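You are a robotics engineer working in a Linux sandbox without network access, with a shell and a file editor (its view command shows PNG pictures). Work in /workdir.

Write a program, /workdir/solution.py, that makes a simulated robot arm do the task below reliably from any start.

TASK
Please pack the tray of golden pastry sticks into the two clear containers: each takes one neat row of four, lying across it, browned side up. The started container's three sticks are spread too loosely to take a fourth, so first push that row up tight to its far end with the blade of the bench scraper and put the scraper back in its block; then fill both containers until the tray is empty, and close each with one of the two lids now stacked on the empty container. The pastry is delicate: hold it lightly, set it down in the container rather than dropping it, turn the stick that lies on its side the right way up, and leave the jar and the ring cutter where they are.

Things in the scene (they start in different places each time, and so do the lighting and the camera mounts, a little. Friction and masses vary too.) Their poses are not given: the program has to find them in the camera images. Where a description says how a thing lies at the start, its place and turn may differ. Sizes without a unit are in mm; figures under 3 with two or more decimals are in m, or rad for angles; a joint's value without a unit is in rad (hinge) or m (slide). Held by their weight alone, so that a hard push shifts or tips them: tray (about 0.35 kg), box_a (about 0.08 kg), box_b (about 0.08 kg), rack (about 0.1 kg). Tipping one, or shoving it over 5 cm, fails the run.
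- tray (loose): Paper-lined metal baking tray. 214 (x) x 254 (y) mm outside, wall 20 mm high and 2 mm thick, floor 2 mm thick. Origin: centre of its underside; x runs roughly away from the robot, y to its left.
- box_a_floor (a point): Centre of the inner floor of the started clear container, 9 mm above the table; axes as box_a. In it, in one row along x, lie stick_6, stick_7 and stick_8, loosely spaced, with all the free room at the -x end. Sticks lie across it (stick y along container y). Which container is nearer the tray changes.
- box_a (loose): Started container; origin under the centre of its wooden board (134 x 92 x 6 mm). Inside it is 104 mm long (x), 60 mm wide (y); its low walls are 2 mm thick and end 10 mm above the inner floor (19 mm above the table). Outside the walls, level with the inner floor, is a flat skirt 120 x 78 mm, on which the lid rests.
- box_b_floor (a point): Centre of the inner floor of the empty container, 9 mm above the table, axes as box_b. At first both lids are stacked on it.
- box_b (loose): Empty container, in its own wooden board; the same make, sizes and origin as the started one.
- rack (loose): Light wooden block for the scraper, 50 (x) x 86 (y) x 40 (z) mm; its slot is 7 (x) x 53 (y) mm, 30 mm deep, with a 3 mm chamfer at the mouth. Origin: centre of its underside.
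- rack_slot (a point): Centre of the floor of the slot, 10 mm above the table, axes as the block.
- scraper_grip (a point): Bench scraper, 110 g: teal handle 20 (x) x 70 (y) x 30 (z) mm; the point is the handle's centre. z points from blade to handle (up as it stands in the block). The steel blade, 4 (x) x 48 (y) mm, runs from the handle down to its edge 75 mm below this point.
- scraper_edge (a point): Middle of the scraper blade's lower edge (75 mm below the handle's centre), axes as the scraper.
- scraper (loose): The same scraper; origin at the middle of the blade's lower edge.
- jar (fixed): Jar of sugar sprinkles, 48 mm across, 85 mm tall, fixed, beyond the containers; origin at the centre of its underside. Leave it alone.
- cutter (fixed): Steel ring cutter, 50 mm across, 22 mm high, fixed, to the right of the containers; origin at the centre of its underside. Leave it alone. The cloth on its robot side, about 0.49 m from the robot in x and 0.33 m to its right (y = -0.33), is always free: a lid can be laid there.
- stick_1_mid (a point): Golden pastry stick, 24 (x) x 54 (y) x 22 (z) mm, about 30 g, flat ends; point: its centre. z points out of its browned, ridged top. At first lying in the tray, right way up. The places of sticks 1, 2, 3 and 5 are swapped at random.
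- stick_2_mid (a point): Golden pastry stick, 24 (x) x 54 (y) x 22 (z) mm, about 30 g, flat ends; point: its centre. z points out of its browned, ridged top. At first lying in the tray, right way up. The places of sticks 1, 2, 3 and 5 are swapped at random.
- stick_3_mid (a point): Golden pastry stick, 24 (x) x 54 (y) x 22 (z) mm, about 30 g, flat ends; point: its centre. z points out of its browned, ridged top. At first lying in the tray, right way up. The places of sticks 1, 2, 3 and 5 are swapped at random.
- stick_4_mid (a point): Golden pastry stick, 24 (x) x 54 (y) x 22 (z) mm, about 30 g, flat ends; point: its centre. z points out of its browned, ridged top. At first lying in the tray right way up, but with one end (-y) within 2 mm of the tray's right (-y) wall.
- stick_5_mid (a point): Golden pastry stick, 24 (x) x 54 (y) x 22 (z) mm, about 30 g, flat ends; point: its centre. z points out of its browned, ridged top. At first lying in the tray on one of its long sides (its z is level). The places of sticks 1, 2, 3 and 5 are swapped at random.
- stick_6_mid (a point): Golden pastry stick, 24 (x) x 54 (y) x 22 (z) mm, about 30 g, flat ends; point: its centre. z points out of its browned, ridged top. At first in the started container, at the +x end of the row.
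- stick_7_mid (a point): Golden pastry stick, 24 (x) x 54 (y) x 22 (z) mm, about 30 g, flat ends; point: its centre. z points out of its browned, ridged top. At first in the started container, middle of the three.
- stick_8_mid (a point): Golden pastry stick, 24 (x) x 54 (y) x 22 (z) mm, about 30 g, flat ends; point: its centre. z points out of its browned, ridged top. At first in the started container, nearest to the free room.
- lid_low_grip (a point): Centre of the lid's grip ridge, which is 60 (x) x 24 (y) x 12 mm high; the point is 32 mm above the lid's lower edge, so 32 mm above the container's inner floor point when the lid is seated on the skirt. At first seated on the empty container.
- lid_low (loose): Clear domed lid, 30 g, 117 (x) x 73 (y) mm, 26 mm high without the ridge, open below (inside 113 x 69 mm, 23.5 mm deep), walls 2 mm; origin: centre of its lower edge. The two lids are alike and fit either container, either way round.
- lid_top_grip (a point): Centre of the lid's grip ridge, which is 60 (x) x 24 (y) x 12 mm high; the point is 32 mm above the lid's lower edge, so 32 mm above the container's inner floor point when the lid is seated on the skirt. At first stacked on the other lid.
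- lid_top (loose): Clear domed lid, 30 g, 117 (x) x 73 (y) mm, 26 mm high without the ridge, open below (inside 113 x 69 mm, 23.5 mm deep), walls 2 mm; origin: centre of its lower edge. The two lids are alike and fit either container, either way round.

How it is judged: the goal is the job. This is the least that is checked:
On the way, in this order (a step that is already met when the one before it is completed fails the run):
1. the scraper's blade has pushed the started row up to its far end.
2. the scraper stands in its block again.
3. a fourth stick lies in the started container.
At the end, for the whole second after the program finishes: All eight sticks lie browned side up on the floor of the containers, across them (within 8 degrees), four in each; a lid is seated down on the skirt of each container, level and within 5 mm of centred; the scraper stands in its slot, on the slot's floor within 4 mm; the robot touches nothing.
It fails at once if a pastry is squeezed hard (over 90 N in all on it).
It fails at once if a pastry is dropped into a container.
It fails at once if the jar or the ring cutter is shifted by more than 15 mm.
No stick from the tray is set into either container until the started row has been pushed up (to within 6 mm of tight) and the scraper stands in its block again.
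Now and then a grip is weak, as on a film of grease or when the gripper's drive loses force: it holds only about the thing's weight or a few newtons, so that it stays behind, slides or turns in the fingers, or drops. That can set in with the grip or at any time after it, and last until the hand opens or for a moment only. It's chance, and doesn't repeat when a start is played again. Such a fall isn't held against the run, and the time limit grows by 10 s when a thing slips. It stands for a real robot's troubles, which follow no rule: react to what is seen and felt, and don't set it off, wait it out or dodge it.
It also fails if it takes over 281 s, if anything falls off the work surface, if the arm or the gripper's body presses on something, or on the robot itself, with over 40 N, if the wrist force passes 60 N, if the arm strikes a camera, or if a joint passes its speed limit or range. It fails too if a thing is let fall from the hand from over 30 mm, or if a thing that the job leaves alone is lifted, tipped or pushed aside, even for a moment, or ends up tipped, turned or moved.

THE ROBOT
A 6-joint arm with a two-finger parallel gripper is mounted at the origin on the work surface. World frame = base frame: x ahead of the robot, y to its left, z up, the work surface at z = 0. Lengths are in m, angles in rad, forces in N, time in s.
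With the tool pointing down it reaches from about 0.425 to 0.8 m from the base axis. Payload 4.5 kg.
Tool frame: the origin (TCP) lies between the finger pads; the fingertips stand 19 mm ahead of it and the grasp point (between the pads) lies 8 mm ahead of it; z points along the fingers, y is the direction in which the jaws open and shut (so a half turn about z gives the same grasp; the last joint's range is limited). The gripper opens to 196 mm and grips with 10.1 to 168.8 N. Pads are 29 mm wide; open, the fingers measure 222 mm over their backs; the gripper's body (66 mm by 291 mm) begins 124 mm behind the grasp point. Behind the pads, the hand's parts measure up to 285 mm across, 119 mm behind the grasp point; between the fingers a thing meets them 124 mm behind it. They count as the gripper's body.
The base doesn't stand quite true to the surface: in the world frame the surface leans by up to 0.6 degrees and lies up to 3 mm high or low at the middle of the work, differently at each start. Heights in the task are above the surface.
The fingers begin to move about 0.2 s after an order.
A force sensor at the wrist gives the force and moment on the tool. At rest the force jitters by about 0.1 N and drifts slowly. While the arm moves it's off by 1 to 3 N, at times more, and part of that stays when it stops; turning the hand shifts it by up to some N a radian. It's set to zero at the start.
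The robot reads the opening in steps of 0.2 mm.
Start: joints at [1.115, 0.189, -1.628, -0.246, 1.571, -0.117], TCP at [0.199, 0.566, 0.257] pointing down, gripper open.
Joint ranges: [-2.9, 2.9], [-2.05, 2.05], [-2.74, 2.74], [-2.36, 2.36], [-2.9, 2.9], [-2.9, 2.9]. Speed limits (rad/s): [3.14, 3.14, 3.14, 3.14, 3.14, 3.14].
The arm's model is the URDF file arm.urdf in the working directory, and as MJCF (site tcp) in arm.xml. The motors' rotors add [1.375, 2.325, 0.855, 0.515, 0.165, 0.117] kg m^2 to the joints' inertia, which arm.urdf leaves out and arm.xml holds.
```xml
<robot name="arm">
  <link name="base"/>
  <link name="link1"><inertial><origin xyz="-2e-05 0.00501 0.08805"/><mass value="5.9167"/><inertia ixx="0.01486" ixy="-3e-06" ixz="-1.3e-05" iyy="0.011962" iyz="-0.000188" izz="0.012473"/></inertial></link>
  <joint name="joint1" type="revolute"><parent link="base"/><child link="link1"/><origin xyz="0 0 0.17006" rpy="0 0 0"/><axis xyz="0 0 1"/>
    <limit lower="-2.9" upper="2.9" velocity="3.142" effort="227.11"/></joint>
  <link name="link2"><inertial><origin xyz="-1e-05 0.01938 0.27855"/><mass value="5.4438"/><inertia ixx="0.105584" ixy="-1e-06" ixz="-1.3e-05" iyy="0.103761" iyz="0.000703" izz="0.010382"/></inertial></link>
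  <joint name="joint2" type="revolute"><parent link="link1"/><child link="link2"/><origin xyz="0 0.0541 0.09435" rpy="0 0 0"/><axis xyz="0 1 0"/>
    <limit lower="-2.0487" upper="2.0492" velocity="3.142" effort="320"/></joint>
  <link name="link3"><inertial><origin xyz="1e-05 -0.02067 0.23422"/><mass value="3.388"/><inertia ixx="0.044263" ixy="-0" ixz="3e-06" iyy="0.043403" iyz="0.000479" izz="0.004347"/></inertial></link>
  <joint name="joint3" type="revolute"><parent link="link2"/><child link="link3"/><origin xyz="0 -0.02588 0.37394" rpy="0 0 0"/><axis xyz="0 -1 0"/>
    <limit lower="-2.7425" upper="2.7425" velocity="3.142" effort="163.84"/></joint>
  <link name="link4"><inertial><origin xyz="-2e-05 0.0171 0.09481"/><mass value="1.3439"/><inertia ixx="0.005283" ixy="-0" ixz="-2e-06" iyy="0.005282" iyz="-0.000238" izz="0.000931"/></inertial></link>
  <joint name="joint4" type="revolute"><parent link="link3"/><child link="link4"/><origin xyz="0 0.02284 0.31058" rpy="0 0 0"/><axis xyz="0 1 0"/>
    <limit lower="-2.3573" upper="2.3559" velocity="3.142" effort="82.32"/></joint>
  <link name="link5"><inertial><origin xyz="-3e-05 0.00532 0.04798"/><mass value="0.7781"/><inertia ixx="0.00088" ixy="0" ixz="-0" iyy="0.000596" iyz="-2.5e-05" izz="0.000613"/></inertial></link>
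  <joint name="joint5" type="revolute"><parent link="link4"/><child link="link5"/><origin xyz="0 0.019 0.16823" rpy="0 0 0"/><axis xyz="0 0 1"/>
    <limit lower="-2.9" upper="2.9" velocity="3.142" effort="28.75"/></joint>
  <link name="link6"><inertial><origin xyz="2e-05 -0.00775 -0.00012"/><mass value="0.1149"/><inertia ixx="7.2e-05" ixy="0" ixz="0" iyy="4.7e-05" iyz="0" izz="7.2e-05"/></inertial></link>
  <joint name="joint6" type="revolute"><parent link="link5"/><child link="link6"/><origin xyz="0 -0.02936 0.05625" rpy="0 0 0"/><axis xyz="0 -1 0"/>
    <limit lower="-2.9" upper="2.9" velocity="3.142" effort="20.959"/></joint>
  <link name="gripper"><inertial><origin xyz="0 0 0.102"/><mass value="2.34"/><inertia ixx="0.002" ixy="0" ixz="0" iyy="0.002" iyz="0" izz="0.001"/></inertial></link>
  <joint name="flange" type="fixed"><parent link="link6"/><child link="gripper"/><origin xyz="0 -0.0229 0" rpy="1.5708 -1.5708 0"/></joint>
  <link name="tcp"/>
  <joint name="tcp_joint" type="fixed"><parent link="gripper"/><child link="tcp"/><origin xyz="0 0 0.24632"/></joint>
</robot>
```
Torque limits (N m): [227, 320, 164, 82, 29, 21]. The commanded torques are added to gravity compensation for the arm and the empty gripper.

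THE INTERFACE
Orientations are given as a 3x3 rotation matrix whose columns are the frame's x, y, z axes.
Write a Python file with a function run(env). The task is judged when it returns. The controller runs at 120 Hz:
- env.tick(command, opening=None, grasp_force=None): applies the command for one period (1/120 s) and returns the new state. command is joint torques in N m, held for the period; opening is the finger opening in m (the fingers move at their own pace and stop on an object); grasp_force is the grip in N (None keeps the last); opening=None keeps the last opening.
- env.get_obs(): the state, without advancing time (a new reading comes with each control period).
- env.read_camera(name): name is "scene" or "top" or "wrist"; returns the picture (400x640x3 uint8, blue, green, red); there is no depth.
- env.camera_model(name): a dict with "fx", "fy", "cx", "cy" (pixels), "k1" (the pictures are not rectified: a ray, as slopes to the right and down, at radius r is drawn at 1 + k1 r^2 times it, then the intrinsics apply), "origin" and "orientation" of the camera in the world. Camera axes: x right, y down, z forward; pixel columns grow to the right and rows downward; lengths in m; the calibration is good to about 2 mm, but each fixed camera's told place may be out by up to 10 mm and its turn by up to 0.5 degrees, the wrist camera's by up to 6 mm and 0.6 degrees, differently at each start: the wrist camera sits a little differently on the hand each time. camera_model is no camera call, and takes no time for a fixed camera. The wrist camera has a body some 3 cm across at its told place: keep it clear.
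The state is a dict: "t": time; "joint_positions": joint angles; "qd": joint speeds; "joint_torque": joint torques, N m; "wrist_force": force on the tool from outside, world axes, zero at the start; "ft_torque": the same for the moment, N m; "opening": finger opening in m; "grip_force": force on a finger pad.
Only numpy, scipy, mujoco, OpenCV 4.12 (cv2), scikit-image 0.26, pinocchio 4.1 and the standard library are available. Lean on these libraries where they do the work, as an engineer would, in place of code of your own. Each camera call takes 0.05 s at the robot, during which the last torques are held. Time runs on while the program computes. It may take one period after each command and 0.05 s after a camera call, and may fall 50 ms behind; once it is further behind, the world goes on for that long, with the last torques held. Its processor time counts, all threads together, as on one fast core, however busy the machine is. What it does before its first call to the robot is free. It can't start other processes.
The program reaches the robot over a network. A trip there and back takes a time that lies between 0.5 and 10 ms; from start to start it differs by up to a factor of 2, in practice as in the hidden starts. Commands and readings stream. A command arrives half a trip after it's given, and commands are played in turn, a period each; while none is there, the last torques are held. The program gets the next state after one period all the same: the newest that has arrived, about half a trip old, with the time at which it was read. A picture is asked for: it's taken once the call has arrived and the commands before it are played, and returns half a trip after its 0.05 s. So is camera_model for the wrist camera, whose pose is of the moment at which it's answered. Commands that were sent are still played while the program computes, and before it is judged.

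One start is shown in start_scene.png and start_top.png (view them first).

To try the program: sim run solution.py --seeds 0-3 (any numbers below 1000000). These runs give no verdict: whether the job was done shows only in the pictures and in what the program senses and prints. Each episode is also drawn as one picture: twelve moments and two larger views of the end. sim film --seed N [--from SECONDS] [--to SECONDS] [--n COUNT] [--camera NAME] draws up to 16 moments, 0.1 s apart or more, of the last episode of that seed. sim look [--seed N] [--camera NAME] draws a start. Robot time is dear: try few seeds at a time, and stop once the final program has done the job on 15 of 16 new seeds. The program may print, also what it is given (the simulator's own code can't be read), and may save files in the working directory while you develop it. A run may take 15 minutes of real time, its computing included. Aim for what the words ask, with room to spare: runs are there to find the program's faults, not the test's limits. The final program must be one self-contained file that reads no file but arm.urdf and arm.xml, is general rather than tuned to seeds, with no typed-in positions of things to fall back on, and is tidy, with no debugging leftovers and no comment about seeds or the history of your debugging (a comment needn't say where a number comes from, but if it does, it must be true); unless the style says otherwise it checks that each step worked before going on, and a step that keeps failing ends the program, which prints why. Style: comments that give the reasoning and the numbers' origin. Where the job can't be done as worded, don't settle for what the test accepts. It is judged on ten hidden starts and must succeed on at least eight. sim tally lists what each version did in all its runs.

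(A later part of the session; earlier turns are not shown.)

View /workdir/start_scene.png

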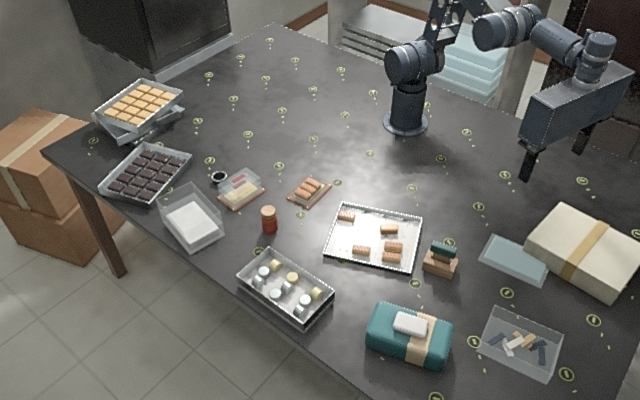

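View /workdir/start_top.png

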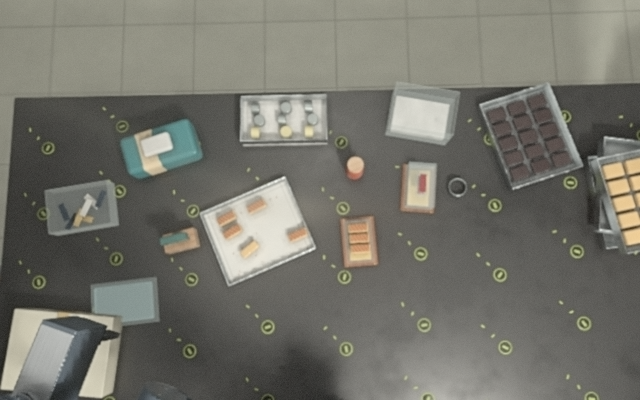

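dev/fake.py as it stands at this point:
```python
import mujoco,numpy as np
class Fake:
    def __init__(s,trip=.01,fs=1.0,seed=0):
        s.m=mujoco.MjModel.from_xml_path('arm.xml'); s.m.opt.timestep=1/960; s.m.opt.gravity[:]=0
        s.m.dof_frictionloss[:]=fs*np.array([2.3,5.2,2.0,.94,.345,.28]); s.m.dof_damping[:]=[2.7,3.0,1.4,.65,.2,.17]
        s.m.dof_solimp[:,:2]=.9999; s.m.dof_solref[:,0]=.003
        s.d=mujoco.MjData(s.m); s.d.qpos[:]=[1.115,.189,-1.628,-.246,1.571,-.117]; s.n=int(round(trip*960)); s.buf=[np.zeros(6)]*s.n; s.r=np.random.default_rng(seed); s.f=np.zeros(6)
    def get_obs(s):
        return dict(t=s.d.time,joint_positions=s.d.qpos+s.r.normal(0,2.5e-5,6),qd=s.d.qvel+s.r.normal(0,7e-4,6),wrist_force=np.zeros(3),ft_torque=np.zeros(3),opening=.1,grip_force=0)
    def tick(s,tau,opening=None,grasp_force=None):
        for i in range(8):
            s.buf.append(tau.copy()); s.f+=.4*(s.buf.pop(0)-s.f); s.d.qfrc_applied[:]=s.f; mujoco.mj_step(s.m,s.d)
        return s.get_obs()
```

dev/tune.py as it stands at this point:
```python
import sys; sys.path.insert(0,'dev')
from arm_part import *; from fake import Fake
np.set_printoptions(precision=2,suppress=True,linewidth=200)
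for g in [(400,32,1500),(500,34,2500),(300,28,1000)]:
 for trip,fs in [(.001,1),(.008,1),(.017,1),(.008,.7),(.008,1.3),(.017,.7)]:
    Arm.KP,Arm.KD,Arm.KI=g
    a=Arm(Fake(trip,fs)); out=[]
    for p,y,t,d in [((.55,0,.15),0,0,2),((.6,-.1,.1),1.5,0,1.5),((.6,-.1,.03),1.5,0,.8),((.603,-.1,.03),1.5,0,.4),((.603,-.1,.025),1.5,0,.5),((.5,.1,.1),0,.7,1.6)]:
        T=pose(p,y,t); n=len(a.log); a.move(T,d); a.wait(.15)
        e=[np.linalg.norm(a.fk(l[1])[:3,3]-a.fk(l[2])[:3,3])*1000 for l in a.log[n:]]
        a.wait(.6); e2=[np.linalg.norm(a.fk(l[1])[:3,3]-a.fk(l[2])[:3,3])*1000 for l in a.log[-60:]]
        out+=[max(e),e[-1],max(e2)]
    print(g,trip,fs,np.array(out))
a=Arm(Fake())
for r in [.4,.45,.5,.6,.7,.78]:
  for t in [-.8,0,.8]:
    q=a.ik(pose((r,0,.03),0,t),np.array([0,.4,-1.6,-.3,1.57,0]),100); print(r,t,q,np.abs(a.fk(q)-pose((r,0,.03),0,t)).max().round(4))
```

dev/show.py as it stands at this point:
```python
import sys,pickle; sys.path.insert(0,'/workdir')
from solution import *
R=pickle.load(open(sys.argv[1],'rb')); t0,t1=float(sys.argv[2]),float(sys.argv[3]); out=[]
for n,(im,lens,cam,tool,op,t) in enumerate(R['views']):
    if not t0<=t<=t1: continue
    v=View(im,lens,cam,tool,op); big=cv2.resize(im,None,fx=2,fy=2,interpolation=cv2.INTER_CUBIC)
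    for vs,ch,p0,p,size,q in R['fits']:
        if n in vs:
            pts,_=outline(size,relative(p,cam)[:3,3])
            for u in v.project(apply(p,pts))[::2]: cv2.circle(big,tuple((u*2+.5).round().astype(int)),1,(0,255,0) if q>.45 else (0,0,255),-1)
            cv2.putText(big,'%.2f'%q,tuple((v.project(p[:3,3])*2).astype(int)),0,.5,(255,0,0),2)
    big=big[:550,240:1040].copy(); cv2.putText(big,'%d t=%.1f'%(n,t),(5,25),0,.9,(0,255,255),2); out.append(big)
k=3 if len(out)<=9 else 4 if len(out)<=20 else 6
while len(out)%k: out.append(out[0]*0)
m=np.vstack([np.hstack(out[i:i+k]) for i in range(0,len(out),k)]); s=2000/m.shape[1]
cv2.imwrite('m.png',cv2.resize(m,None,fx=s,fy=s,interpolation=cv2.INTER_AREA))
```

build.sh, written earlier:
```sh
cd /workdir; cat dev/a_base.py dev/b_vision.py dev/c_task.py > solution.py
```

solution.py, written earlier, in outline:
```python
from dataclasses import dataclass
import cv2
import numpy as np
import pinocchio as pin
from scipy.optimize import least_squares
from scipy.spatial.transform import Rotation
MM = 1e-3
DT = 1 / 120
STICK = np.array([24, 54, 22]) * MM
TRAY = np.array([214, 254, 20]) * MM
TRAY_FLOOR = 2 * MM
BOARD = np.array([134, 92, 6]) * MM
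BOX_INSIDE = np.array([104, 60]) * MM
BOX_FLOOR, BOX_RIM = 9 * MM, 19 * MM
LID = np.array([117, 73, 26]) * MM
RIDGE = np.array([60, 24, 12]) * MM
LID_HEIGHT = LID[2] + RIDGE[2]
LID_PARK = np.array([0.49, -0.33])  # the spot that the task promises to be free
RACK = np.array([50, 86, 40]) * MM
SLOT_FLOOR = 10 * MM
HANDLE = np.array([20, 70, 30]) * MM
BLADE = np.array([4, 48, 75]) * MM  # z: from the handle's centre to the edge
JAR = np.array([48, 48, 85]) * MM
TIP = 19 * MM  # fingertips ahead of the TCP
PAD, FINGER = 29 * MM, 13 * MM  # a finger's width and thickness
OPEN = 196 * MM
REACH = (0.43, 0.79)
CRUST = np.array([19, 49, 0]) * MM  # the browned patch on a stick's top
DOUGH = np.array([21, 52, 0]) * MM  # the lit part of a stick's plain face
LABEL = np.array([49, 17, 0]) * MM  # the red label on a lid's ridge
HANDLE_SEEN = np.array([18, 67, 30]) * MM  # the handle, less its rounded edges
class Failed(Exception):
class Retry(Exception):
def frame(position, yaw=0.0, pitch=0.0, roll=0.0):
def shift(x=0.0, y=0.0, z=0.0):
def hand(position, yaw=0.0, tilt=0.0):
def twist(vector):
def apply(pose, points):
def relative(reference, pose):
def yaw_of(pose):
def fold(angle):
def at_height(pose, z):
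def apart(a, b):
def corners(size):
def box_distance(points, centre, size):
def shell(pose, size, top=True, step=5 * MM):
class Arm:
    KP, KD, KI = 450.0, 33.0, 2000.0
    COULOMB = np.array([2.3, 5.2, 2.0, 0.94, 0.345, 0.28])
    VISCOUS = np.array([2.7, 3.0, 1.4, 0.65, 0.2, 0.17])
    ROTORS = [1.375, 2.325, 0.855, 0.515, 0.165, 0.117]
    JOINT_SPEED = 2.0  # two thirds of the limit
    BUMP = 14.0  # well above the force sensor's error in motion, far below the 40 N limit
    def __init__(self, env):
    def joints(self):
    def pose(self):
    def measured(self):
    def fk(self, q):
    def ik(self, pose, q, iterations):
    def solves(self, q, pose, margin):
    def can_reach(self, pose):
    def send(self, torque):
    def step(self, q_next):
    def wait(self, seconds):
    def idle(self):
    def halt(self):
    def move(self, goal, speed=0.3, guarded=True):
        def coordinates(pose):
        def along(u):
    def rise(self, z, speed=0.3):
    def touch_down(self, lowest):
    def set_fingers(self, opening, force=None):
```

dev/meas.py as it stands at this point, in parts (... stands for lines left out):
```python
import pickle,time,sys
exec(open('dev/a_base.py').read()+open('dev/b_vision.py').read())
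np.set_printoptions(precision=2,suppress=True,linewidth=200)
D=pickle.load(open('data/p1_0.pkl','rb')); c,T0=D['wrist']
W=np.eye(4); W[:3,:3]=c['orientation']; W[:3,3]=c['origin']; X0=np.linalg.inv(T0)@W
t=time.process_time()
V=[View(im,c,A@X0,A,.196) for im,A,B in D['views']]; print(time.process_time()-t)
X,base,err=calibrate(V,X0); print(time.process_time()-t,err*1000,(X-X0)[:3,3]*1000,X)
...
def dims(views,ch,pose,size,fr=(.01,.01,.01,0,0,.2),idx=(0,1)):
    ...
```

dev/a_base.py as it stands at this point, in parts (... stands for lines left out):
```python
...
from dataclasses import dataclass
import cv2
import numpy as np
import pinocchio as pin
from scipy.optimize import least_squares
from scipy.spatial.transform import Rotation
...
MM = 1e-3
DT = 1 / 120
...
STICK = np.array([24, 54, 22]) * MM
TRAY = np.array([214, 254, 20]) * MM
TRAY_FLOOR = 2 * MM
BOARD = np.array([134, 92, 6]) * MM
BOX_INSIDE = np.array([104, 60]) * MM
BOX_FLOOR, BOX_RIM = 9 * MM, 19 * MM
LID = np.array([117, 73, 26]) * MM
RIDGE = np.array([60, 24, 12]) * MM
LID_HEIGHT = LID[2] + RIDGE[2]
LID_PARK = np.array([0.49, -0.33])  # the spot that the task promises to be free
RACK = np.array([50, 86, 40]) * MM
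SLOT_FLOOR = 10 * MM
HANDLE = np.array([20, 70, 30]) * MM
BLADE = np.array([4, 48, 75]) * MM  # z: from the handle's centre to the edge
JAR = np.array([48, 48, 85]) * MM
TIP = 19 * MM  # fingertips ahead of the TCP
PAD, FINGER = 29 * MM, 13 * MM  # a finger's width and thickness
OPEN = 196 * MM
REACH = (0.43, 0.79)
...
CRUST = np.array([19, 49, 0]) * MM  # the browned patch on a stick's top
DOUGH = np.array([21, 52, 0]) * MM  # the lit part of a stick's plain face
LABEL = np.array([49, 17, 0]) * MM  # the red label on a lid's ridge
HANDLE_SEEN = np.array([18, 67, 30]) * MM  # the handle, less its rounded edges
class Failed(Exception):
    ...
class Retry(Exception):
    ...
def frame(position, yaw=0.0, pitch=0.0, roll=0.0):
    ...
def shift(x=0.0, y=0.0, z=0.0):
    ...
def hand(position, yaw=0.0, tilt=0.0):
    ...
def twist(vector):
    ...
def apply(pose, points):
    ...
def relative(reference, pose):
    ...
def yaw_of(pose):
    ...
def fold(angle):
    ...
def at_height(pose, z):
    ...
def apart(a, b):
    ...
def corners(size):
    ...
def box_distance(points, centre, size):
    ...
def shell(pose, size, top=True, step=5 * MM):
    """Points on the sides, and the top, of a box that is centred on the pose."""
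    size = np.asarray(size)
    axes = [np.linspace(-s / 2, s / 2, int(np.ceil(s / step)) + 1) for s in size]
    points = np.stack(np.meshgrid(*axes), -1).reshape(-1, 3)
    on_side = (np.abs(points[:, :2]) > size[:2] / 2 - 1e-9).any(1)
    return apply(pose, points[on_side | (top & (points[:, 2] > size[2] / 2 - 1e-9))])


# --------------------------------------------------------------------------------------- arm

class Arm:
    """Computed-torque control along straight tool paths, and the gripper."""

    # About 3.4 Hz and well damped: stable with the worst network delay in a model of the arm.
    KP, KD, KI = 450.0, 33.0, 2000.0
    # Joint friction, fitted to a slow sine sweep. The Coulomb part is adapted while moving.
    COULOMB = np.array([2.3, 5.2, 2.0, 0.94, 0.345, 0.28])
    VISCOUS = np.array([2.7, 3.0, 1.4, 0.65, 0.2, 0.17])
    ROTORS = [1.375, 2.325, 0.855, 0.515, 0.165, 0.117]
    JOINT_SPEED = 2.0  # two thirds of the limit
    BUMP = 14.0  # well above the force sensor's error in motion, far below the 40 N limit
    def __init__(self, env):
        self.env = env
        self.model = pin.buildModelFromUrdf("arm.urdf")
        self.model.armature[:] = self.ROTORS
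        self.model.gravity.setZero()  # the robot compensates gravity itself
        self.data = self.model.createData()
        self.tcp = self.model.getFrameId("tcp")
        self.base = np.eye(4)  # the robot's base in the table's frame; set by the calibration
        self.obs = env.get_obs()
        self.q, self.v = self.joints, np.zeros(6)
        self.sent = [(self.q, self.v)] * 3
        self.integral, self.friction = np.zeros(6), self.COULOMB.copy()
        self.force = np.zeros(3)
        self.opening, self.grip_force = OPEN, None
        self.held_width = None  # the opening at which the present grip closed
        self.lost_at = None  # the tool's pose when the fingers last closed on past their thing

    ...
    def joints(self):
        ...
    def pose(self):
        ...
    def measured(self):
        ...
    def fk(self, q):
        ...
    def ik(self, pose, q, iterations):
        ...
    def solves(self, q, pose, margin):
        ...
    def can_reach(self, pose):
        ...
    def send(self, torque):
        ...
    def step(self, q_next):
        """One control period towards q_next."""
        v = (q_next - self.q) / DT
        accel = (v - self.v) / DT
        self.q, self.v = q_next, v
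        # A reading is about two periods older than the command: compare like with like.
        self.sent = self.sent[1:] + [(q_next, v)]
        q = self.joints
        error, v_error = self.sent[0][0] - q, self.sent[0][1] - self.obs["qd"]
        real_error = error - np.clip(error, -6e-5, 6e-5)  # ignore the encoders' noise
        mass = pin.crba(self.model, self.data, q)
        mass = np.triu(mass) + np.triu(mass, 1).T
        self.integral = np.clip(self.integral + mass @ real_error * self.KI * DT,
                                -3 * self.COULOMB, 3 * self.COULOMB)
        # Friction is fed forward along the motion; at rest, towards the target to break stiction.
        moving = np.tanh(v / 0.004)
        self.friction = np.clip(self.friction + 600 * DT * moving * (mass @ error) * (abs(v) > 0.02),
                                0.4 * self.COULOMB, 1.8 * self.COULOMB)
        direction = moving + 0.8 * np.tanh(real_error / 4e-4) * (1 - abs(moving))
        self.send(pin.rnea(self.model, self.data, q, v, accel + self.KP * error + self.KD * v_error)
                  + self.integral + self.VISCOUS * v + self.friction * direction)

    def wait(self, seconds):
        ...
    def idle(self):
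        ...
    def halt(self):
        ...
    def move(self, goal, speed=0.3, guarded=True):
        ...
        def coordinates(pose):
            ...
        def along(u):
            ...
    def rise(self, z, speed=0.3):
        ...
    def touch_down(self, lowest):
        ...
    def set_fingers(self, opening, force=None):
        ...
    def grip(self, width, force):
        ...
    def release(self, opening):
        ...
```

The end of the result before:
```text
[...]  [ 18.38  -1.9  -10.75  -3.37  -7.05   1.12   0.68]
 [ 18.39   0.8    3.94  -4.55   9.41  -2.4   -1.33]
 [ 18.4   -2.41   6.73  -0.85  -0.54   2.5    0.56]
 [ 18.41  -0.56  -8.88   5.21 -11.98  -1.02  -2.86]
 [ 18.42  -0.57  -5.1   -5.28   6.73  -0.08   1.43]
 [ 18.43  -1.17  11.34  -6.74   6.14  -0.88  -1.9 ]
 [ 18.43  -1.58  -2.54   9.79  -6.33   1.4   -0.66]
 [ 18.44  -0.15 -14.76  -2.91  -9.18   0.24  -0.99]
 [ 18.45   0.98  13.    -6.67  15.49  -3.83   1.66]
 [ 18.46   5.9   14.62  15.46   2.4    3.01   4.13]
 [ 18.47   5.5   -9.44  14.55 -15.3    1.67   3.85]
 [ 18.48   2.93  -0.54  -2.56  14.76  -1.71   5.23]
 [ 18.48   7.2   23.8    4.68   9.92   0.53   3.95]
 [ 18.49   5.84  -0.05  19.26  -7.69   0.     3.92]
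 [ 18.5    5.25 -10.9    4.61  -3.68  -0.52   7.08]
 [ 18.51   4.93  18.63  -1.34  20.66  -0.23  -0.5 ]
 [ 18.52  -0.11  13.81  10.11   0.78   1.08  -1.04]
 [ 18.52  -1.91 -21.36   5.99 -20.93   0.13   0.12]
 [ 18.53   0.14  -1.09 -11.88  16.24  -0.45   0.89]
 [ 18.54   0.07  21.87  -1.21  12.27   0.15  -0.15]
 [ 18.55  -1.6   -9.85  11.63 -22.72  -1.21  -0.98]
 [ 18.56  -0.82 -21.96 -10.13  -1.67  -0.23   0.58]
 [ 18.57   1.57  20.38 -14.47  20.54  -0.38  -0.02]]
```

```bash
cd /workdir; cat > dev/flex.py <<'EOF'
import numpy as np, pinocchio as pin, pickle
from scipy.linalg import expm, eigh
from scipy.signal import welch
np.set_printoptions(precision=1,suppress=True,linewidth=200)
R=pickle.load(open('/workdir/data/r_25940_896.pkl','rb')); L=R['log']
for sl in (slice(30,1300),slice(-260,-10)):
    f,P=welch(L[sl,3:6],120,nperseg=60,axis=0); print(f[4:]);print(np.sqrt(P[4:].T)*10)
m=pin.buildModelFromUrdf('arm.urdf'); d=m.createData(); J=np.diag([1.375,2.325,.855,.515,.165,.117]); B=np.diag([2.7,3.0,1.4,.65,.2,.17]); DT=1/120
def an(q,ks,kp,kd,ki,taps,delay,zeta):
    Ml=pin.crba(m,d,q); Ml=np.triu(Ml)+np.triu(Ml,1).T+1e-3*np.eye(6); K=np.diag([227,320,164,82,29,21])*ks; D=2*zeta*np.sqrt(K*J)
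    Mi=np.linalg.inv(np.block([[J,0*J],[0*J,Ml]])); KK=np.block([[K,-K],[-K,K]]); DD=np.block([[D+B,-D],[-D,D]])
    A=np.zeros((30,30)); A[:12,12:24]=np.eye(12); A[12:24,:12]=-Mi@KK; A[12:24,12:24]=-Mi@DD; A[12:24,24:]=Mi[:,:6]
    n=int(delay); fr=delay-n; E1=expm(A*DT*fr); E2=expm(A*DT*(1-fr)); Ad=E2[:24,:24]@E1[:24,:24]; Bo=E2[:24,:24]@E1[:24,24:]; Bn=E2[:24,24:]
    N=24+6+18+24; I=np.eye(N); x=I[:24]; integ=I[24:30]; U=[I[30+6*i:36+6*i] for i in range(3)]; V=[x[12:18]]+[I[48+6*i:54+6*i] for i in range(4)]
    u=-(Ml+J)@(kp*x[:6]+kd*sum(t*v for t,v in zip(taps,V))+ki*integ); U=[u]+U
    F=np.vstack([Ad@x+Bn@U[n]+Bo@U[n+1],integ+DT*x[:6],*U[:3],*V[:4]]); e=np.linalg.eigvals(F); e=e[abs(e)>1e-3]; s=np.log(e.astype(complex))/DT
    hi=s[abs(s.imag)>90]; lo=s[(abs(s.imag)<=90)]
    w=hi[hi.real.argmax()]; return w.real,abs(w.imag)/6.283,(-lo.real/abs(lo)).min()*100
q=L[-30,6:12]
for ks in (40,80,150,250): print(ks,[np.array(an(q,ks,450,33,2000,[1],dl,.02)) for dl in (.5,1,1.5,2)],np.array(an(q,ks,1,1,.1,[1],1,.02)))
for g in [(450,33,2000,[1]),(450,33,2000,[1/3]*3),(330,26,1200,[1/3]*3),(330,26,1200,[.42,.25,.33]),(330,26,1200,[.4,.35,.25]),(300,24,1000,[.5,.5]),(260,23,900,[1/3]*3)]:
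    r=np.array([[an(q,ks,*g,dl,.02) for dl in (.3,1,1.5,2)] for ks in (60,100,150,250)]); print(g,r[...,0].max(1),r[...,2].min(0))
EOF
python3 dev/flex.py
```

```text
[ 8. 10. 12. 14. 16. 18. 20. 22. 24. 26. 28. 30. 32. 34. 36. 38. 40. 42. 44. 46. 48. 50. 52. 54. 56. 58. 60.]
[[1.2 1.1 0.9 0.8 0.8 0.7 0.6 0.6 0.6 0.5 0.4 0.4 0.5 0.7 0.8 0.6 0.4 0.4 0.4 0.4 0.4 0.4 0.4 0.4 0.4 0.4 0.3]
 [1.7 1.3 1.  0.8 0.7 0.8 0.7 0.6 0.6 0.6 0.6 0.6 0.5 0.5 0.5 0.5 0.5 0.4 0.4 0.3 0.3 0.4 0.4 0.4 0.4 0.3 0.2]
 [1.  1.  0.9 0.8 0.7 0.7 0.7 0.6 0.6 0.6 0.6 0.6 0.7 1.5 2.1 1.1 0.5 0.4 0.4 0.3 0.4 0.4 0.4 0.3 0.3 0.4 0.2]]
[ 8. 10. 12. 14. 16. 18. 20. 22. 24. 26. 28. 30. 32. 34. 36. 38. 40. 42. 44. 46. 48. 50. 52. 54. 56. 58. 60.]
[[ 1.   0.8  0.6  0.4  0.5  0.6  0.6  0.6  0.4  0.4  0.5  0.9  3.1  7.3  6.8  2.9  0.8  0.7  0.8  0.6  0.4  0.4  0.4  0.3  0.3  0.2  0.2]
 [ 0.8  0.7  0.4  0.3  0.4  0.5  0.5  0.5  0.4  0.3  0.3  0.8  2.7  6.4  5.7  2.4  0.8  0.6  0.6  0.6  0.5  0.5  0.4  0.3  0.3  0.2  0.1]
 [ 1.1  0.9  0.8  0.8  0.8  0.5  0.7  1.   0.9  1.1  1.6  3.1 11.  26.1 23.4  9.2  2.6  0.9  0.8  0.6  0.5  0.3  0.4  0.4  0.3  0.3  0.3]]
40 [array([-9.3, 33.1, 61.9]), array([21. , 23.3, 52. ]), array([24. , 20. , 38.6]), array([27.9, 17.6, 32.3])] [-3.3 15.  67.1]
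80 [array([-2.4, 29.5, 88.3]), array([26. , 26.3, 71.3]), array([26.4, 23.5, 48.9]), array([25.9, 21.1, 39.6])] [-3.5 21.1 67.1]
150 [array([ 8.4, 35.2, 95.4]), array([28.2, 31.1, 88. ]), array([25.3, 28.6, 55.9]), array([18. , 26.2, 43.9])] [-3.9 28.8 67.1]
250 [array([14.4, 41.7, 92.6]), array([24.9, 36.8, 90.9]), array([19.3, 34.5, 59.9]), array([ 2.9, 32.5, 46. ])] [-4.7 37.  67.1]
(450, 33, 2000, [1]) [27.3 27.3 28.2 24.9] [91.1 63.3 44.9 36.9]
(450, 33, 2000, [0.3333333333333333, 0.3333333333333333, 0.3333333333333333]) [21.7 17.5 10.4  0.3] [45.3 33.7 23.9 12.3]
(330, 26, 1200, [0.3333333333333333, 0.3333333333333333, 0.3333333333333333]) [17.3 13.8  7.5 -1.1] [61.7 46.5 34.4 27. ]
(330, 26, 1200, [0.42, 0.25, 0.33]) [16.6 12.8  6.9 -3.3] [64.5 48.6 36.  28.5]
(330, 26, 1200, [0.4, 0.35, 0.25]) [17.6 14.5  9.5  0.5] [67.1 50.4 37.3 29.7]
(300, 24, 1000, [0.5, 0.5]) [18.6 17.5 15.   8.2] [75.1 67.3 49.7 40.9]
(260, 23, 900, [0.3333333333333333, 0.3333333333333333, 0.3333333333333333]) [15.3 12.   6.1 -1.9] [76.1 57.7 43.8 35.7]
```

```bash
cd /workdir; python3 - <<'EOF'
a=open('dev/a_base.py').read()
a=a.replace('''    # About 3.4 Hz and well damped: stable with the worst network delay in a model of the arm.
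    KP, KD, KI = 450.0, 33.0, 2000.0
''','''    # About 3 Hz: still damped with the worst network delay in a model of the arm.
    KP, KD, KI = 360.0, 28.0, 1500.0
    # The arm has a resonance at about 35 Hz (seen in the wrist force), which delayed speed
    # feedback would drive. These weights on the last three readings cancel that frequency.
    NOTCH = np.array([0.38, 0.24, 0.38])
''')
a=a.replace('''        error, v_error = self.sent[0][0] - q, self.sent[0][1] - self.obs["qd"]
''','''        error = self.sent[0][0] - q
        self.v_errors = self.v_errors[1:] + [self.sent[0][1] - self.obs["qd"]]
        v_error = self.NOTCH @ self.v_errors
''')
a=a.replace('''        self.integral, self.friction =''','''        self.v_errors = [np.zeros(6)] * 3
        self.integral, self.friction =''')
open('dev/a_base.py','w').write(a)
EOF
sh dev/build.sh; cat > dev/tune.py <<'EOF'
import sys; sys.path[:0]=['dev','.']
from solution import *; from fake import Fake
np.set_printoptions(precision=2,suppress=True,linewidth=200)
for trip,fs in [(.001,1),(.008,1),(.017,1),(.008,.7),(.008,1.3),(.017,.7)]:
    a=Arm(Fake(trip,fs)); out=[]
    for p,y,t,d in [((.55,0,.15),0,0,.3),((.6,-.1,.1),1.5,0,.3),((.6,-.1,.03),1.5,0,.12),((.603,-.1,.03),1.5,0,.01),((.603,-.1,.025),1.5,0,.04),((.5,.1,.1),0,.7,.3)]:
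        T=hand(p,y,t); a.move(T,d); e=[]
        for i in range(80): a.wait(DT); e.append(np.linalg.norm((a.measured-T)[:3,3])*1000)
        out+=[e[2],e[18],max(e[18:])]
    print(trip,fs,np.array(out))
EOF
python3 dev/tune.py; time sim run dev/wrap.py --seeds 0
```

```text
0.001 1 [0.22 0.2  0.25 0.18 0.18 0.21 0.37 0.36 0.38 0.56 0.5  0.5  0.31 0.29 0.32 0.03 0.01 0.07]
0.008 1 [0.24 0.23 0.27 0.18 0.18 0.22 0.17 0.17 0.18 0.54 0.48 0.48 0.46 0.46 0.51 0.04 0.   0.07]
0.017 1 [0.27 0.25 0.3  0.2  0.2  0.24 0.23 0.25 0.3  0.64 0.45 0.45 0.5  0.5  0.56 0.05 0.01 0.07]
0.008 0.7 [0.24 0.22 0.27 0.17 0.17 0.19 0.16 0.16 0.17 0.23 0.3  0.36 0.41 0.4  0.43 0.04 0.01 0.07]
0.008 1.3 [0.24 0.23 0.28 0.19 0.19 0.22 0.18 0.19 0.2  0.8  0.8  0.8  0.62 0.56 0.56 0.03 0.01 0.06]
0.017 0.7 [0.27 0.25 0.3  0.19 0.18 0.21 0.22 0.24 0.29 0.25 0.26 0.28 0.39 0.37 0.41 0.06 0.03 0.08]
seed 0: ran (74.93 s, 1.18 s of it while the program computed)
  peaks (forces smoothed over 0.04 s; joint_speed as a share of its limit): {'wrist_N': 19.86, 'joint_speed': 0.63}
  printed:
     11.2 s  calibrated to 0.38 mm
     27.2 s  the row is pushed up, 0.2 mm from tight
     37.1 s  the scraper stands in its block
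     50.4 s  a stick is packed, 4 in the row
     61.1 s  a lid is seated, 0.1 mm off centre
    HALT 66.5917 [ 1.21648414e-03  3.61244811e-01 -1.99209049e-01 -5.60458658e-01
      3.90702425e-06  1.21648730e-03]
    [[ 6.6392e+01  2.4000e-02  1.9998e+01  2.0590e+00 -4.9900e-01 -2.0000e-03]
     [ 6.6400e+01  2.4000e-02  1.9998e+01  1.7210e+00 -3.8200e-01 -3.1700e-01]
     [ 6.6408e+01  2.4000e-02  1.9999e+01  9.5000e-01 -1.2080e+00 -5.2300e-01]
     [ 6.6417e+01  2.4000e-02  1.9998e+01  1.2000e+00 -1.6030e+00  4.5500e-01]
     [ 6.6425e+01  2.4000e-02  1.9998e+01  1.7100e+00 -1.0550e+00  2.3150e+00]
     [ 6.6433e+01  2.4000e-02  1.9998e+01  1.4490e+00 -7.8500e-01  2.7480e+00]
     [ 6.6442e+01  2.4000e-02  1.9998e+01  1.2540e+00 -1.0880e+00  2.8110e+00]
     [ 6.6450e+01  2.4000e-02  1.9999e+01  1.4130e+00 -1.3600e+00  3.4990e+00]
     [ 6.6458e+01  2.4000e-02  1.9998e+01  9.1100e-01 -7.6000e-01  3.8500e+00]
     [ 6.6467e+01  2.4000e-02  1.9998e+01  1.8300e+00 -5.5800e-01  4.2020e+00]
     [ 6.6475e+01  2.4000e-02  1.9998e+01  1.9340e+00 -8.1200e-01  3.8350e+00]
     [ 6.6483e+01  2.4000e-02  1.9999e+01  1.8310e+00 -1.0330e+00  3.9250e+00]
     [ 6.6492e+01  2.4000e-02  1.9998e+01  1.5620e+00 -7.3200e-01  3.3770e+00]
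     [ 6.6500e+01  2.4000e-02  1.9997e+01  1.5060e+00 -1.0540e+00  3.2510e+00]
     [ 6.6508e+01  2.4000e-02  1.9998e+01  1.0690e+00 -1.6300e+00  3.3610e+00]
     [ 6.6517e+01  2.4000e-02  1.9997e+01  1.0760e+00 -1.7860e+00  2.9260e+00]
     [ 6.6525e+01  2.4000e-02  1.9999e+01  9.9800e-01 -1.4760e+00  2.4840e+00]
     [ 6.6533e+01  2.4000e-02  1.9998e+01  2.1100e-01 -1.2280e+00  2.4400e+00]
     [ 6.6542e+01  2.4000e-02  1.9998e+01  1.3150e+00 -1.4300e+00  1.5910e+00]
     [ 6.6550e+01  2.4000e-02  2.0029e+01  1.0450e+00 -1.1990e+00  8.6000e-01]
     [ 6.6558e+01  2.4000e-02  2.0147e+01 -1.0180e+00 -1.6700e+00  6.0470e+00]
     [ 6.6567e+01  2.4000e-02  2.0333e+01 -1.8150e+00 -2.4250e+00  6.3810e+00]
     [ 6.6575e+01  2.4000e-02  2.0546e+01 -1.5150e+00 -1.8080e+00  6.1230e+00]
     [ 6.6583e+01  2.4000e-02  3.8003e+01 -7.2010e+00  1.4190e+00  2.1867e+01]
     [ 6.6592e+01  2.4000e-02  3.6330e+01 -7.5190e+00 -5.4000e-02  2.3975e+01]]
     66.8 s  laying the second lid aside: the hand bumped into something
     69.2 s  laying the second lid aside: the lid is not to be seen
     71.1 s  laying the second lid aside: the lid is not to be seen
     73.1 s  laying the second lid aside: the lid is not to be seen
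     73.4 s  stopped: laying the second lid aside went wrong 4 times
    16.7 grip 19.7 45.0N | 23.7 touch -0.23 | 35.2 touch -0.08 | 44.3 grip 54.0 12.0N | 48.8 touch -0.11 | 54.1 grip 23.9 20.0N | 58.7 touch -0.26 | 64.5 grip 23.9 20.0N
    data/r_26062_603.pkl
seed 0 drawn, picture: /workdir/pics/film_6_0.png
1 run

real	0m54.743s
user	0m0.021s
sys	0m0.009s
```

View /workdir/pics/film_6_0.png

```bash
cd /workdir; python3 dev/show.py data/r_26062_603.pkl 12 66
```

View /workdir/m.png

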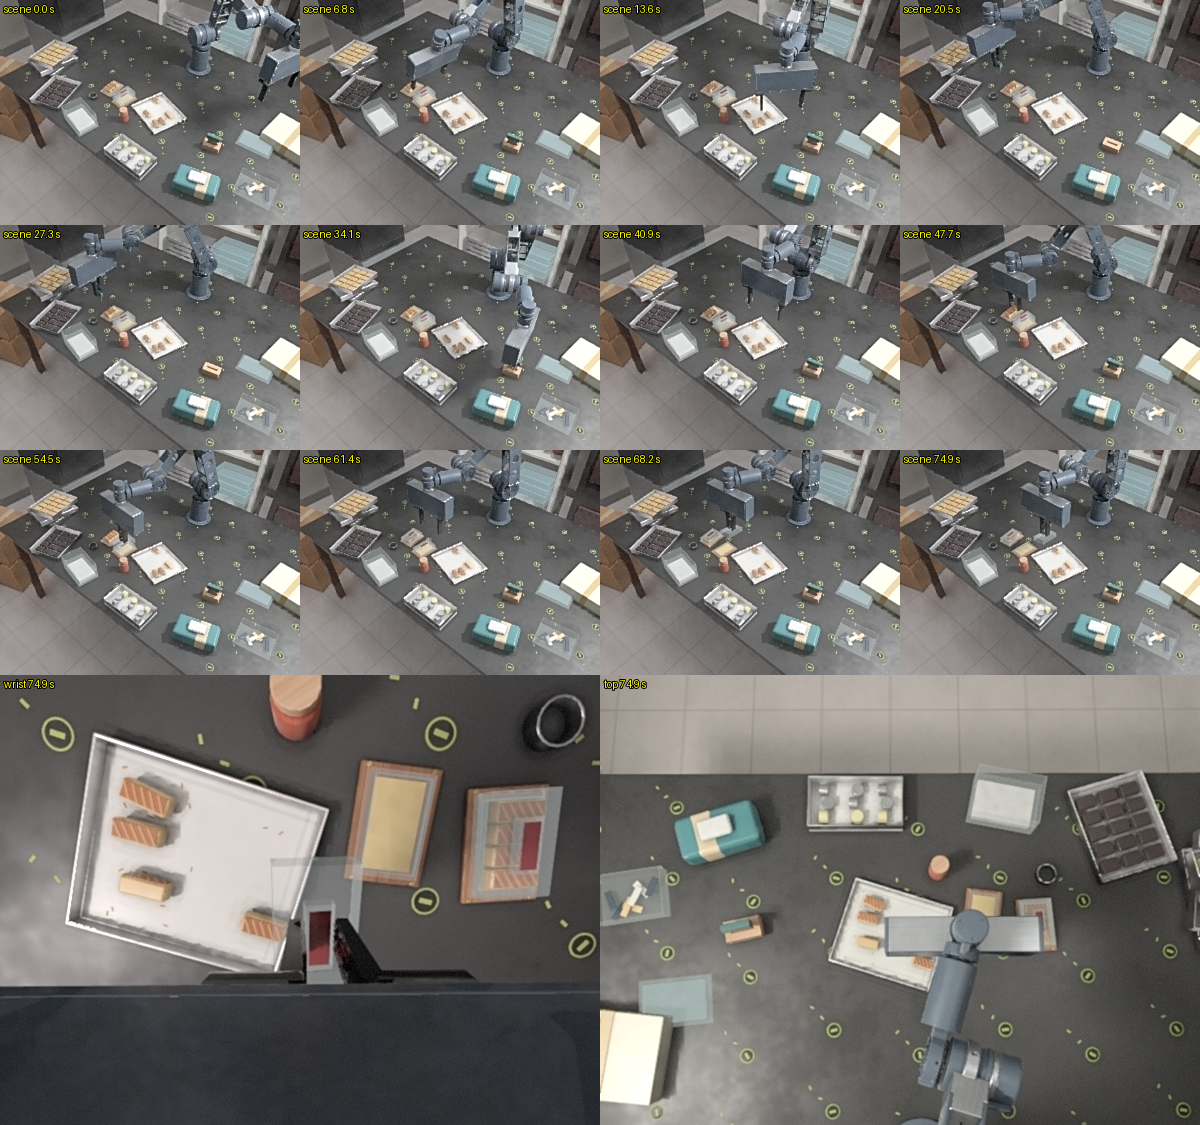

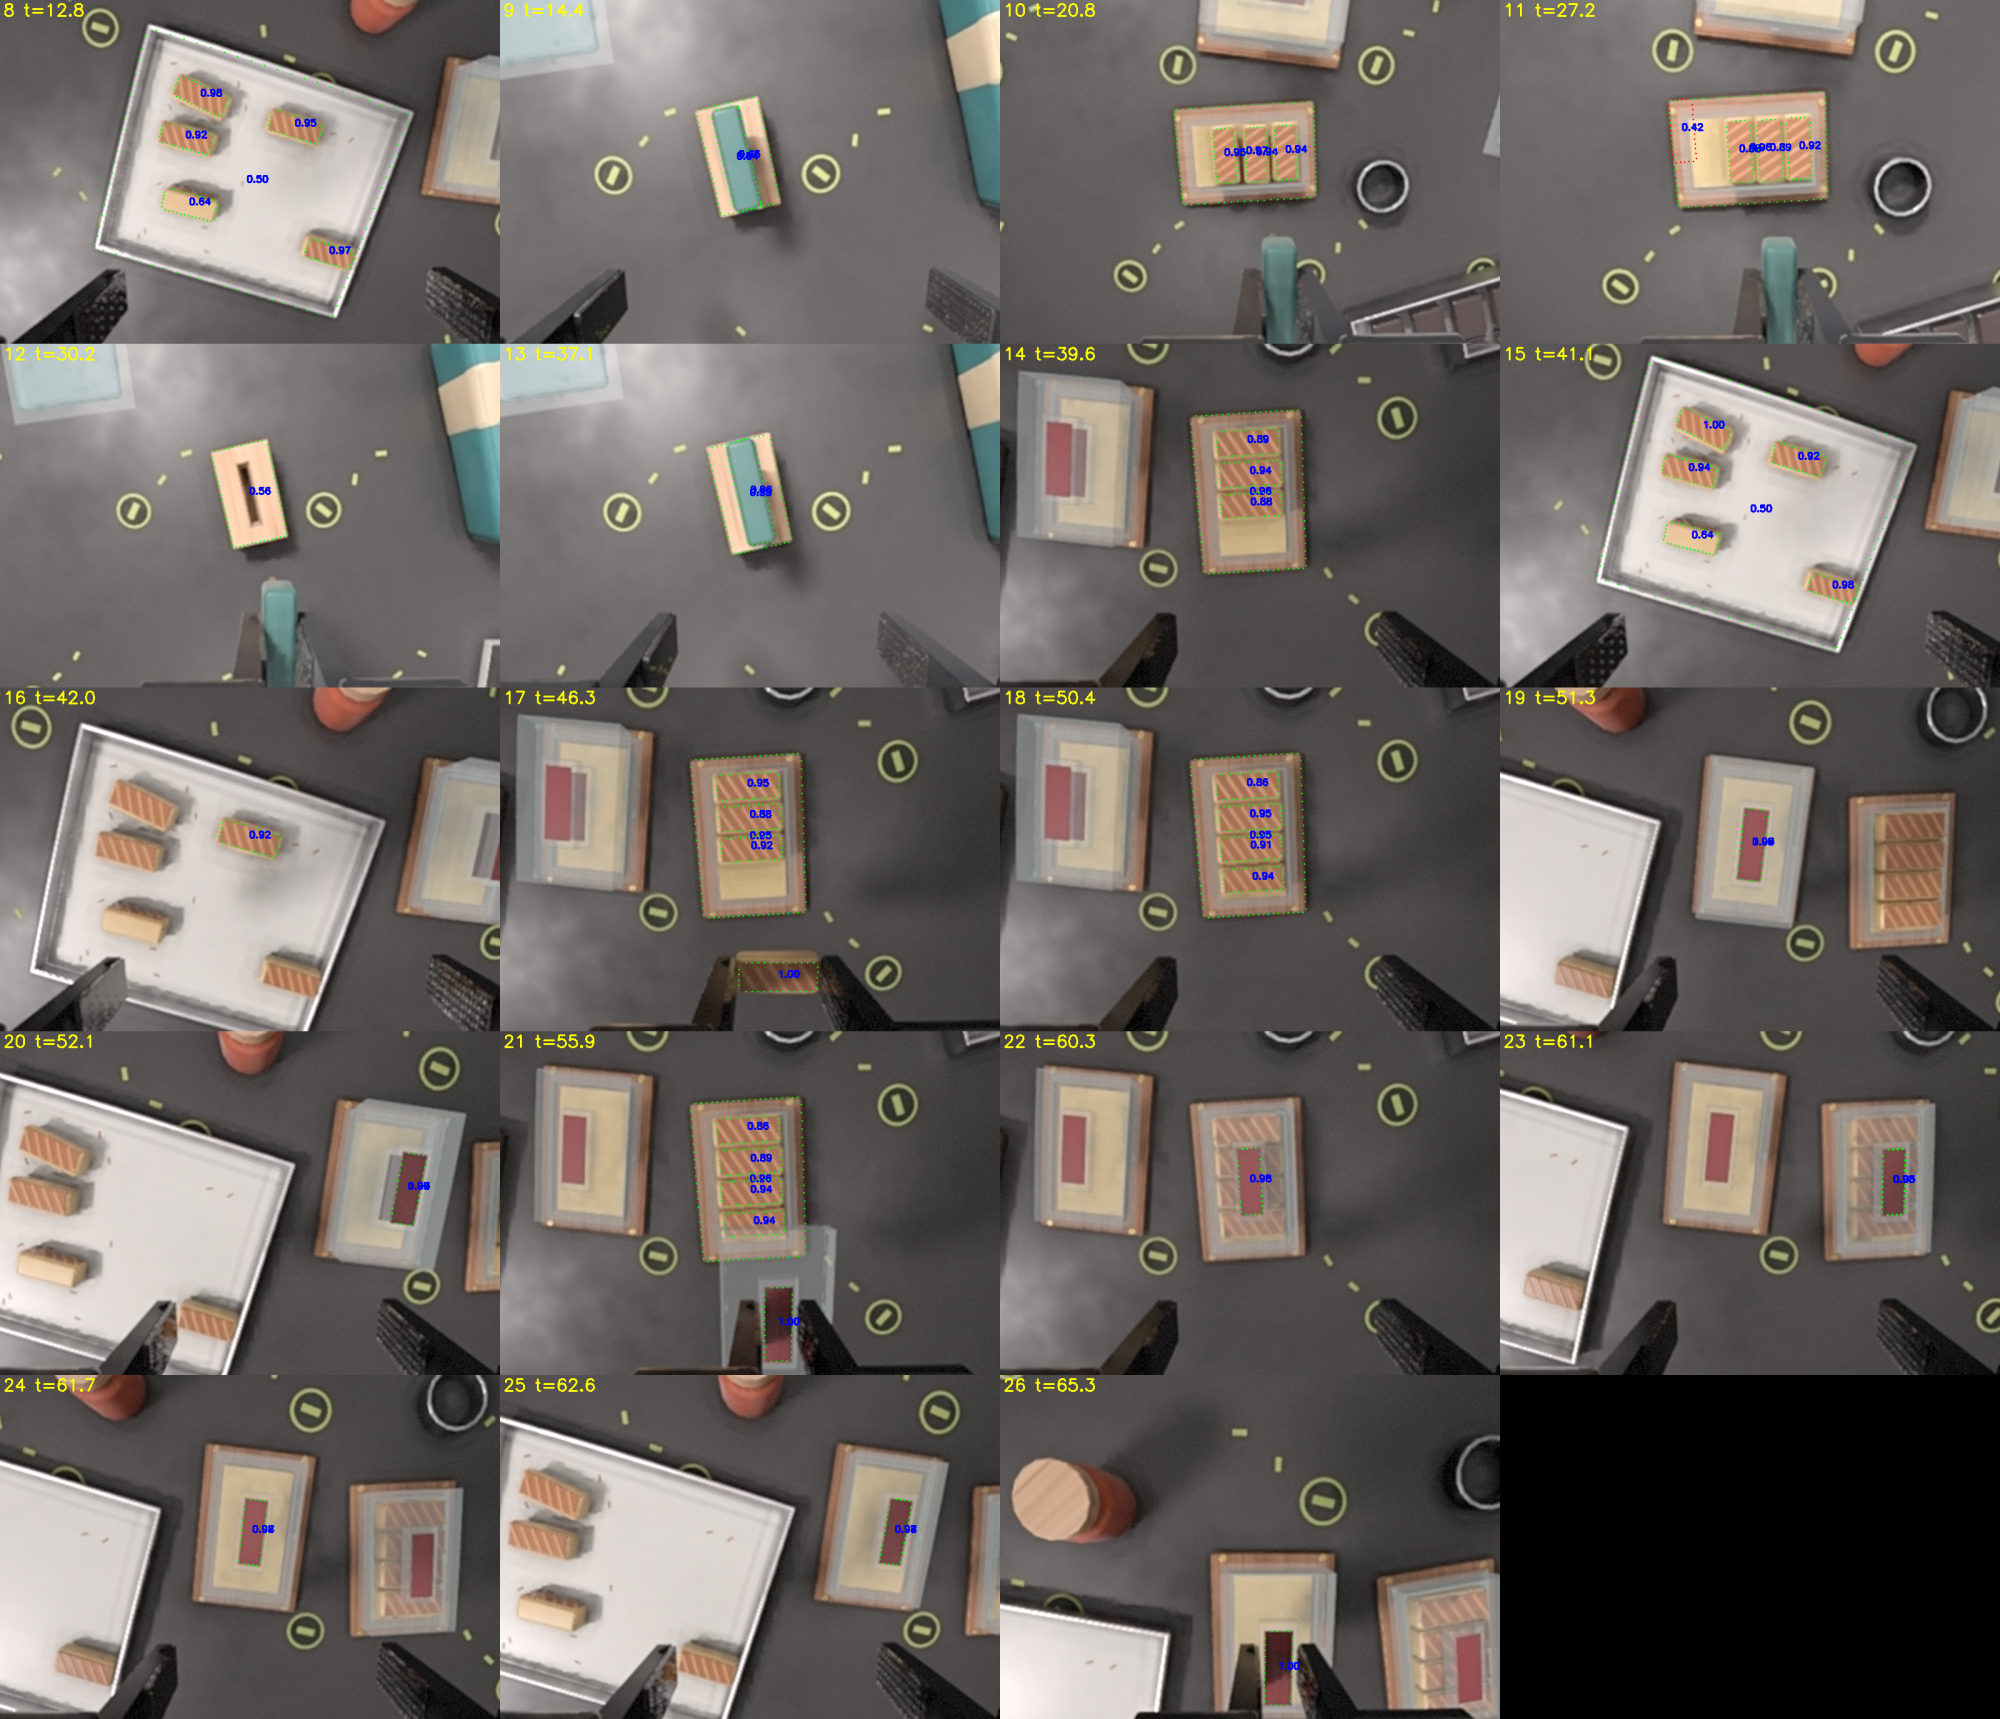

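```bash
cd /workdir; cat > dev/meas2.py <<'EOF'
import sys,pickle,time; sys.path.insert(0,'/workdir')
from solution import *
np.set_printoptions(precision=2,suppress=True,linewidth=200)
R=pickle.load(open(sys.argv[1],'rb')); V={}
for vs,ch,p0,p,size,q in R['fits']:
    if len(vs)>1 or q<.45: continue
    n=vs[0]; v=V.setdefault(n,None) or View(*R['views'][n][:5]); V[n]=v
    pts,nr,t,cl=find_edges(v,ch,p,size,3); r=((t-v.project(apply(p,pts)))*nr).sum(1)*(v.camera[2,3]-p[2,3])/317*1000
    e=[np.median(r[cl&(abs(s*pts[:,a]-size[a]/2)<1e-9)]) if (cl&(abs(s*pts[:,a]-size[a]/2)<1e-9)).any() else np.nan for a in (0,1) for s in (-1,1)]
    print(n,ch,size*1000,p[:3,3]*1000,round(q,2),np.array(e))
L=R['log']; F=L[:,3:6]; print('hf force',np.abs(F[2:]-2*F[1:-1]+F[:-2]).max(0))
EOF
python3 dev/meas2.py data/r_26062_603.pkl
```

```text
8 bright [214. 254.   0.] [523.14  71.85  20.  ] 0.5 [0.28 4.18 3.75 0.23]
8 brown [19. 49.  0.] [602.43 113.3   24.  ] 0.98 [-0.04 -0.06 -0.63 -0.61]
8 brown [19. 49.  0.] [574.97  26.44  24.  ] 0.95 [ 0.08  0.18 -0.53 -0.42]
8 brown [19. 49.  0.] [452.44 -10.15  24.  ] 0.97 [ 0.03  0.02 -0.13 -0.  ]
8 brown [19. 49.  0.] [565.09 128.12  24.  ] 0.92 [ 0.28  0.13 -0.44 -0.37]
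8 warm [21. 52.  0.] [502.79 126.78  26.  ] 0.64 [0.38 2.27 0.52 0.67]
9 warm [50. 86.  0.] [536.17 435.56  40.  ] 0.65 [0.82 0.76 1.88 0.62]
9 teal [18. 67. 30.] [536.12 434.89  85.  ] 0.94 [ 0.12  0.23  0.03 -0.08]
10 warm [134.  92.   0.] [ 544.85 -293.93    6.  ] 0.98 [0.44 0.48 0.71 0.6 ]
10 brown [19. 49.  0.] [ 525.14 -295.11   31.  ] 0.95 [ 0.08  0.01 -0.89 -0.48]
10 brown [19. 49.  0.] [ 554.03 -294.45   31.  ] 0.94 [-0.38 -0.35 -0.62 -0.17]
10 brown [19. 49.  0.] [ 580.86 -292.57   31.  ] 0.94 [-0.07 -0.14 -0.2  -0.08]
11 warm [134.  92.   0.] [ 544.97 -293.93    6.  ] 0.96 [0.16 0.21 0.37 0.3 ]
11 brown [19. 49.  0.] [ 536.8  -294.79   31.  ] 0.88 [-0.23 -0.35 -1.45 -0.28]
11 brown [19. 49.  0.] [ 561.17 -294.03   31.  ] 0.89 [-0.44 -0.58 -0.32 -0.31]
11 brown [19. 49.  0.] [ 585.06 -292.35   31.  ] 0.92 [-0.31 -0.34 -0.72 -0.02]
12 warm [50. 86.  0.] [535.95 435.2   40.  ] 0.56 [0.81 1.27 1.68 0.46]
13 warm [50. 86.  0.] [536.53 433.89  40.  ] 0.58 [0.87 0.75 0.45 2.05]
13 teal [18. 67. 30.] [536.81 436.03  85.  ] 0.96 [0.41 0.46 0.11 0.14]
14 warm [134.  92.   0.] [ 544.9  -293.89    6.  ] 0.96 [0.09 0.08 0.23 0.24]
14 brown [19. 49.  0.] [ 536.76 -294.29   31.  ] 0.88 [-0.12 -0.1  -0.78 -0.56]
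14 brown [19. 49.  0.] [ 561.11 -294.07   31.  ] 0.94 [-0.4  -0.45 -1.07 -0.25]
14 brown [19. 49.  0.] [ 585.   -292.15   31.  ] 0.89 [-0.42 -0.39 -0.89 -0.42]
15 bright [214. 254.   0.] [526.58  70.73  20.  ] 0.5 [3.4  0.15 3.77 0.1 ]
15 brown [19. 49.  0.] [575.01  26.26  24.  ] 0.92 [ 0.11  0.09 -0.49 -0.46]
15 brown [19. 49.  0.] [602.53 113.46  24.  ] 1.0 [-0.08 -0.08 -0.58 -0.74]
15 brown [19. 49.  0.] [452.41 -10.38  24.  ] 0.98 [ 0.03 -0.03 -0.02 -0.03]
15 brown [19. 49.  0.] [565.12 127.8   24.  ] 0.94 [ 0.12  0.16 -0.52 -0.48]
15 warm [21. 52.  0.] [502.74 126.81  26.  ] 0.64 [0.42 2.16 0.33 0.61]
16 brown [19. 49.  0.] [575.01  26.43  24.  ] 0.92 [ 0.04  0.07 -0.44 -0.46]
17 warm [134.  92.   0.] [ 544.94 -293.84    6.  ] 0.95 [0.11 0.07 0.25 0.24]
17 brown [19. 49.  0.] [ 536.79 -294.63   31.  ] 0.92 [-0.1  -0.13 -1.46 -0.24]
17 brown [19. 49.  0.] [ 561.09 -293.92   31.  ] 0.88 [-0.42 -0.36 -1.01 -0.31]
17 brown [19. 49.  0.] [ 584.97 -291.85   31.  ] 0.95 [-0.36 -0.28 -0.46 -0.59]
17 brown [19. 49.  0.] [ 460.38 -310.78  120.5 ] 1.0 [0.04 0.01  nan  nan]
18 warm [134.  92.   0.] [ 544.96 -293.86    6.  ] 0.95 [0.14 0.13 0.23 0.3 ]
18 brown [19. 49.  0.] [ 511.93 -296.03   31.  ] 0.94 [-0.02 -0.04 -0.41 -0.5 ]
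18 brown [19. 49.  0.] [ 561.13 -293.94   31.  ] 0.95 [-0.42 -0.33 -0.7  -0.21]
18 brown [19. 49.  0.] [ 537.1  -294.42   31.  ] 0.91 [-0.38 -0.48 -0.96 -0.25]
18 brown [19. 49.  0.] [ 585.08 -292.     31.  ] 0.86 [-0.34 -0.43 -0.94 -0.37]
21 warm [134.  92.   0.] [ 545.04 -293.78    6.  ] 0.96 [-0.02 -0.02  0.27  0.2 ]
21 brown [19. 49.  0.] [ 511.77 -296.7    31.  ] 0.94 [ 0.09  0.05 -0.81 -0.57]
21 brown [19. 49.  0.] [ 561.16 -294.14   31.  ] 0.89 [-0.44 -0.3  -1.16 -0.2 ]
21 brown [19. 49.  0.] [ 537.04 -294.49   31.  ] 0.94 [-0.38 -0.45 -1.05 -0.35]
21 brown [19. 49.  0.] [ 585.09 -292.05   31.  ] 0.86 [-0.3  -0.42 -0.66 -0.46]
21 brown [49. 17.  0.] [ 457.71 -310.92  120.38] 1.0 [  nan -0.01 -0.03 -0.04]
26 brown [49. 17.  0.] [ 569.94 -161.07   66.91] 1.0 [  nan  0.02 -0.09 -0.08]
hf force [ 6.58  4.77 16.43]
```

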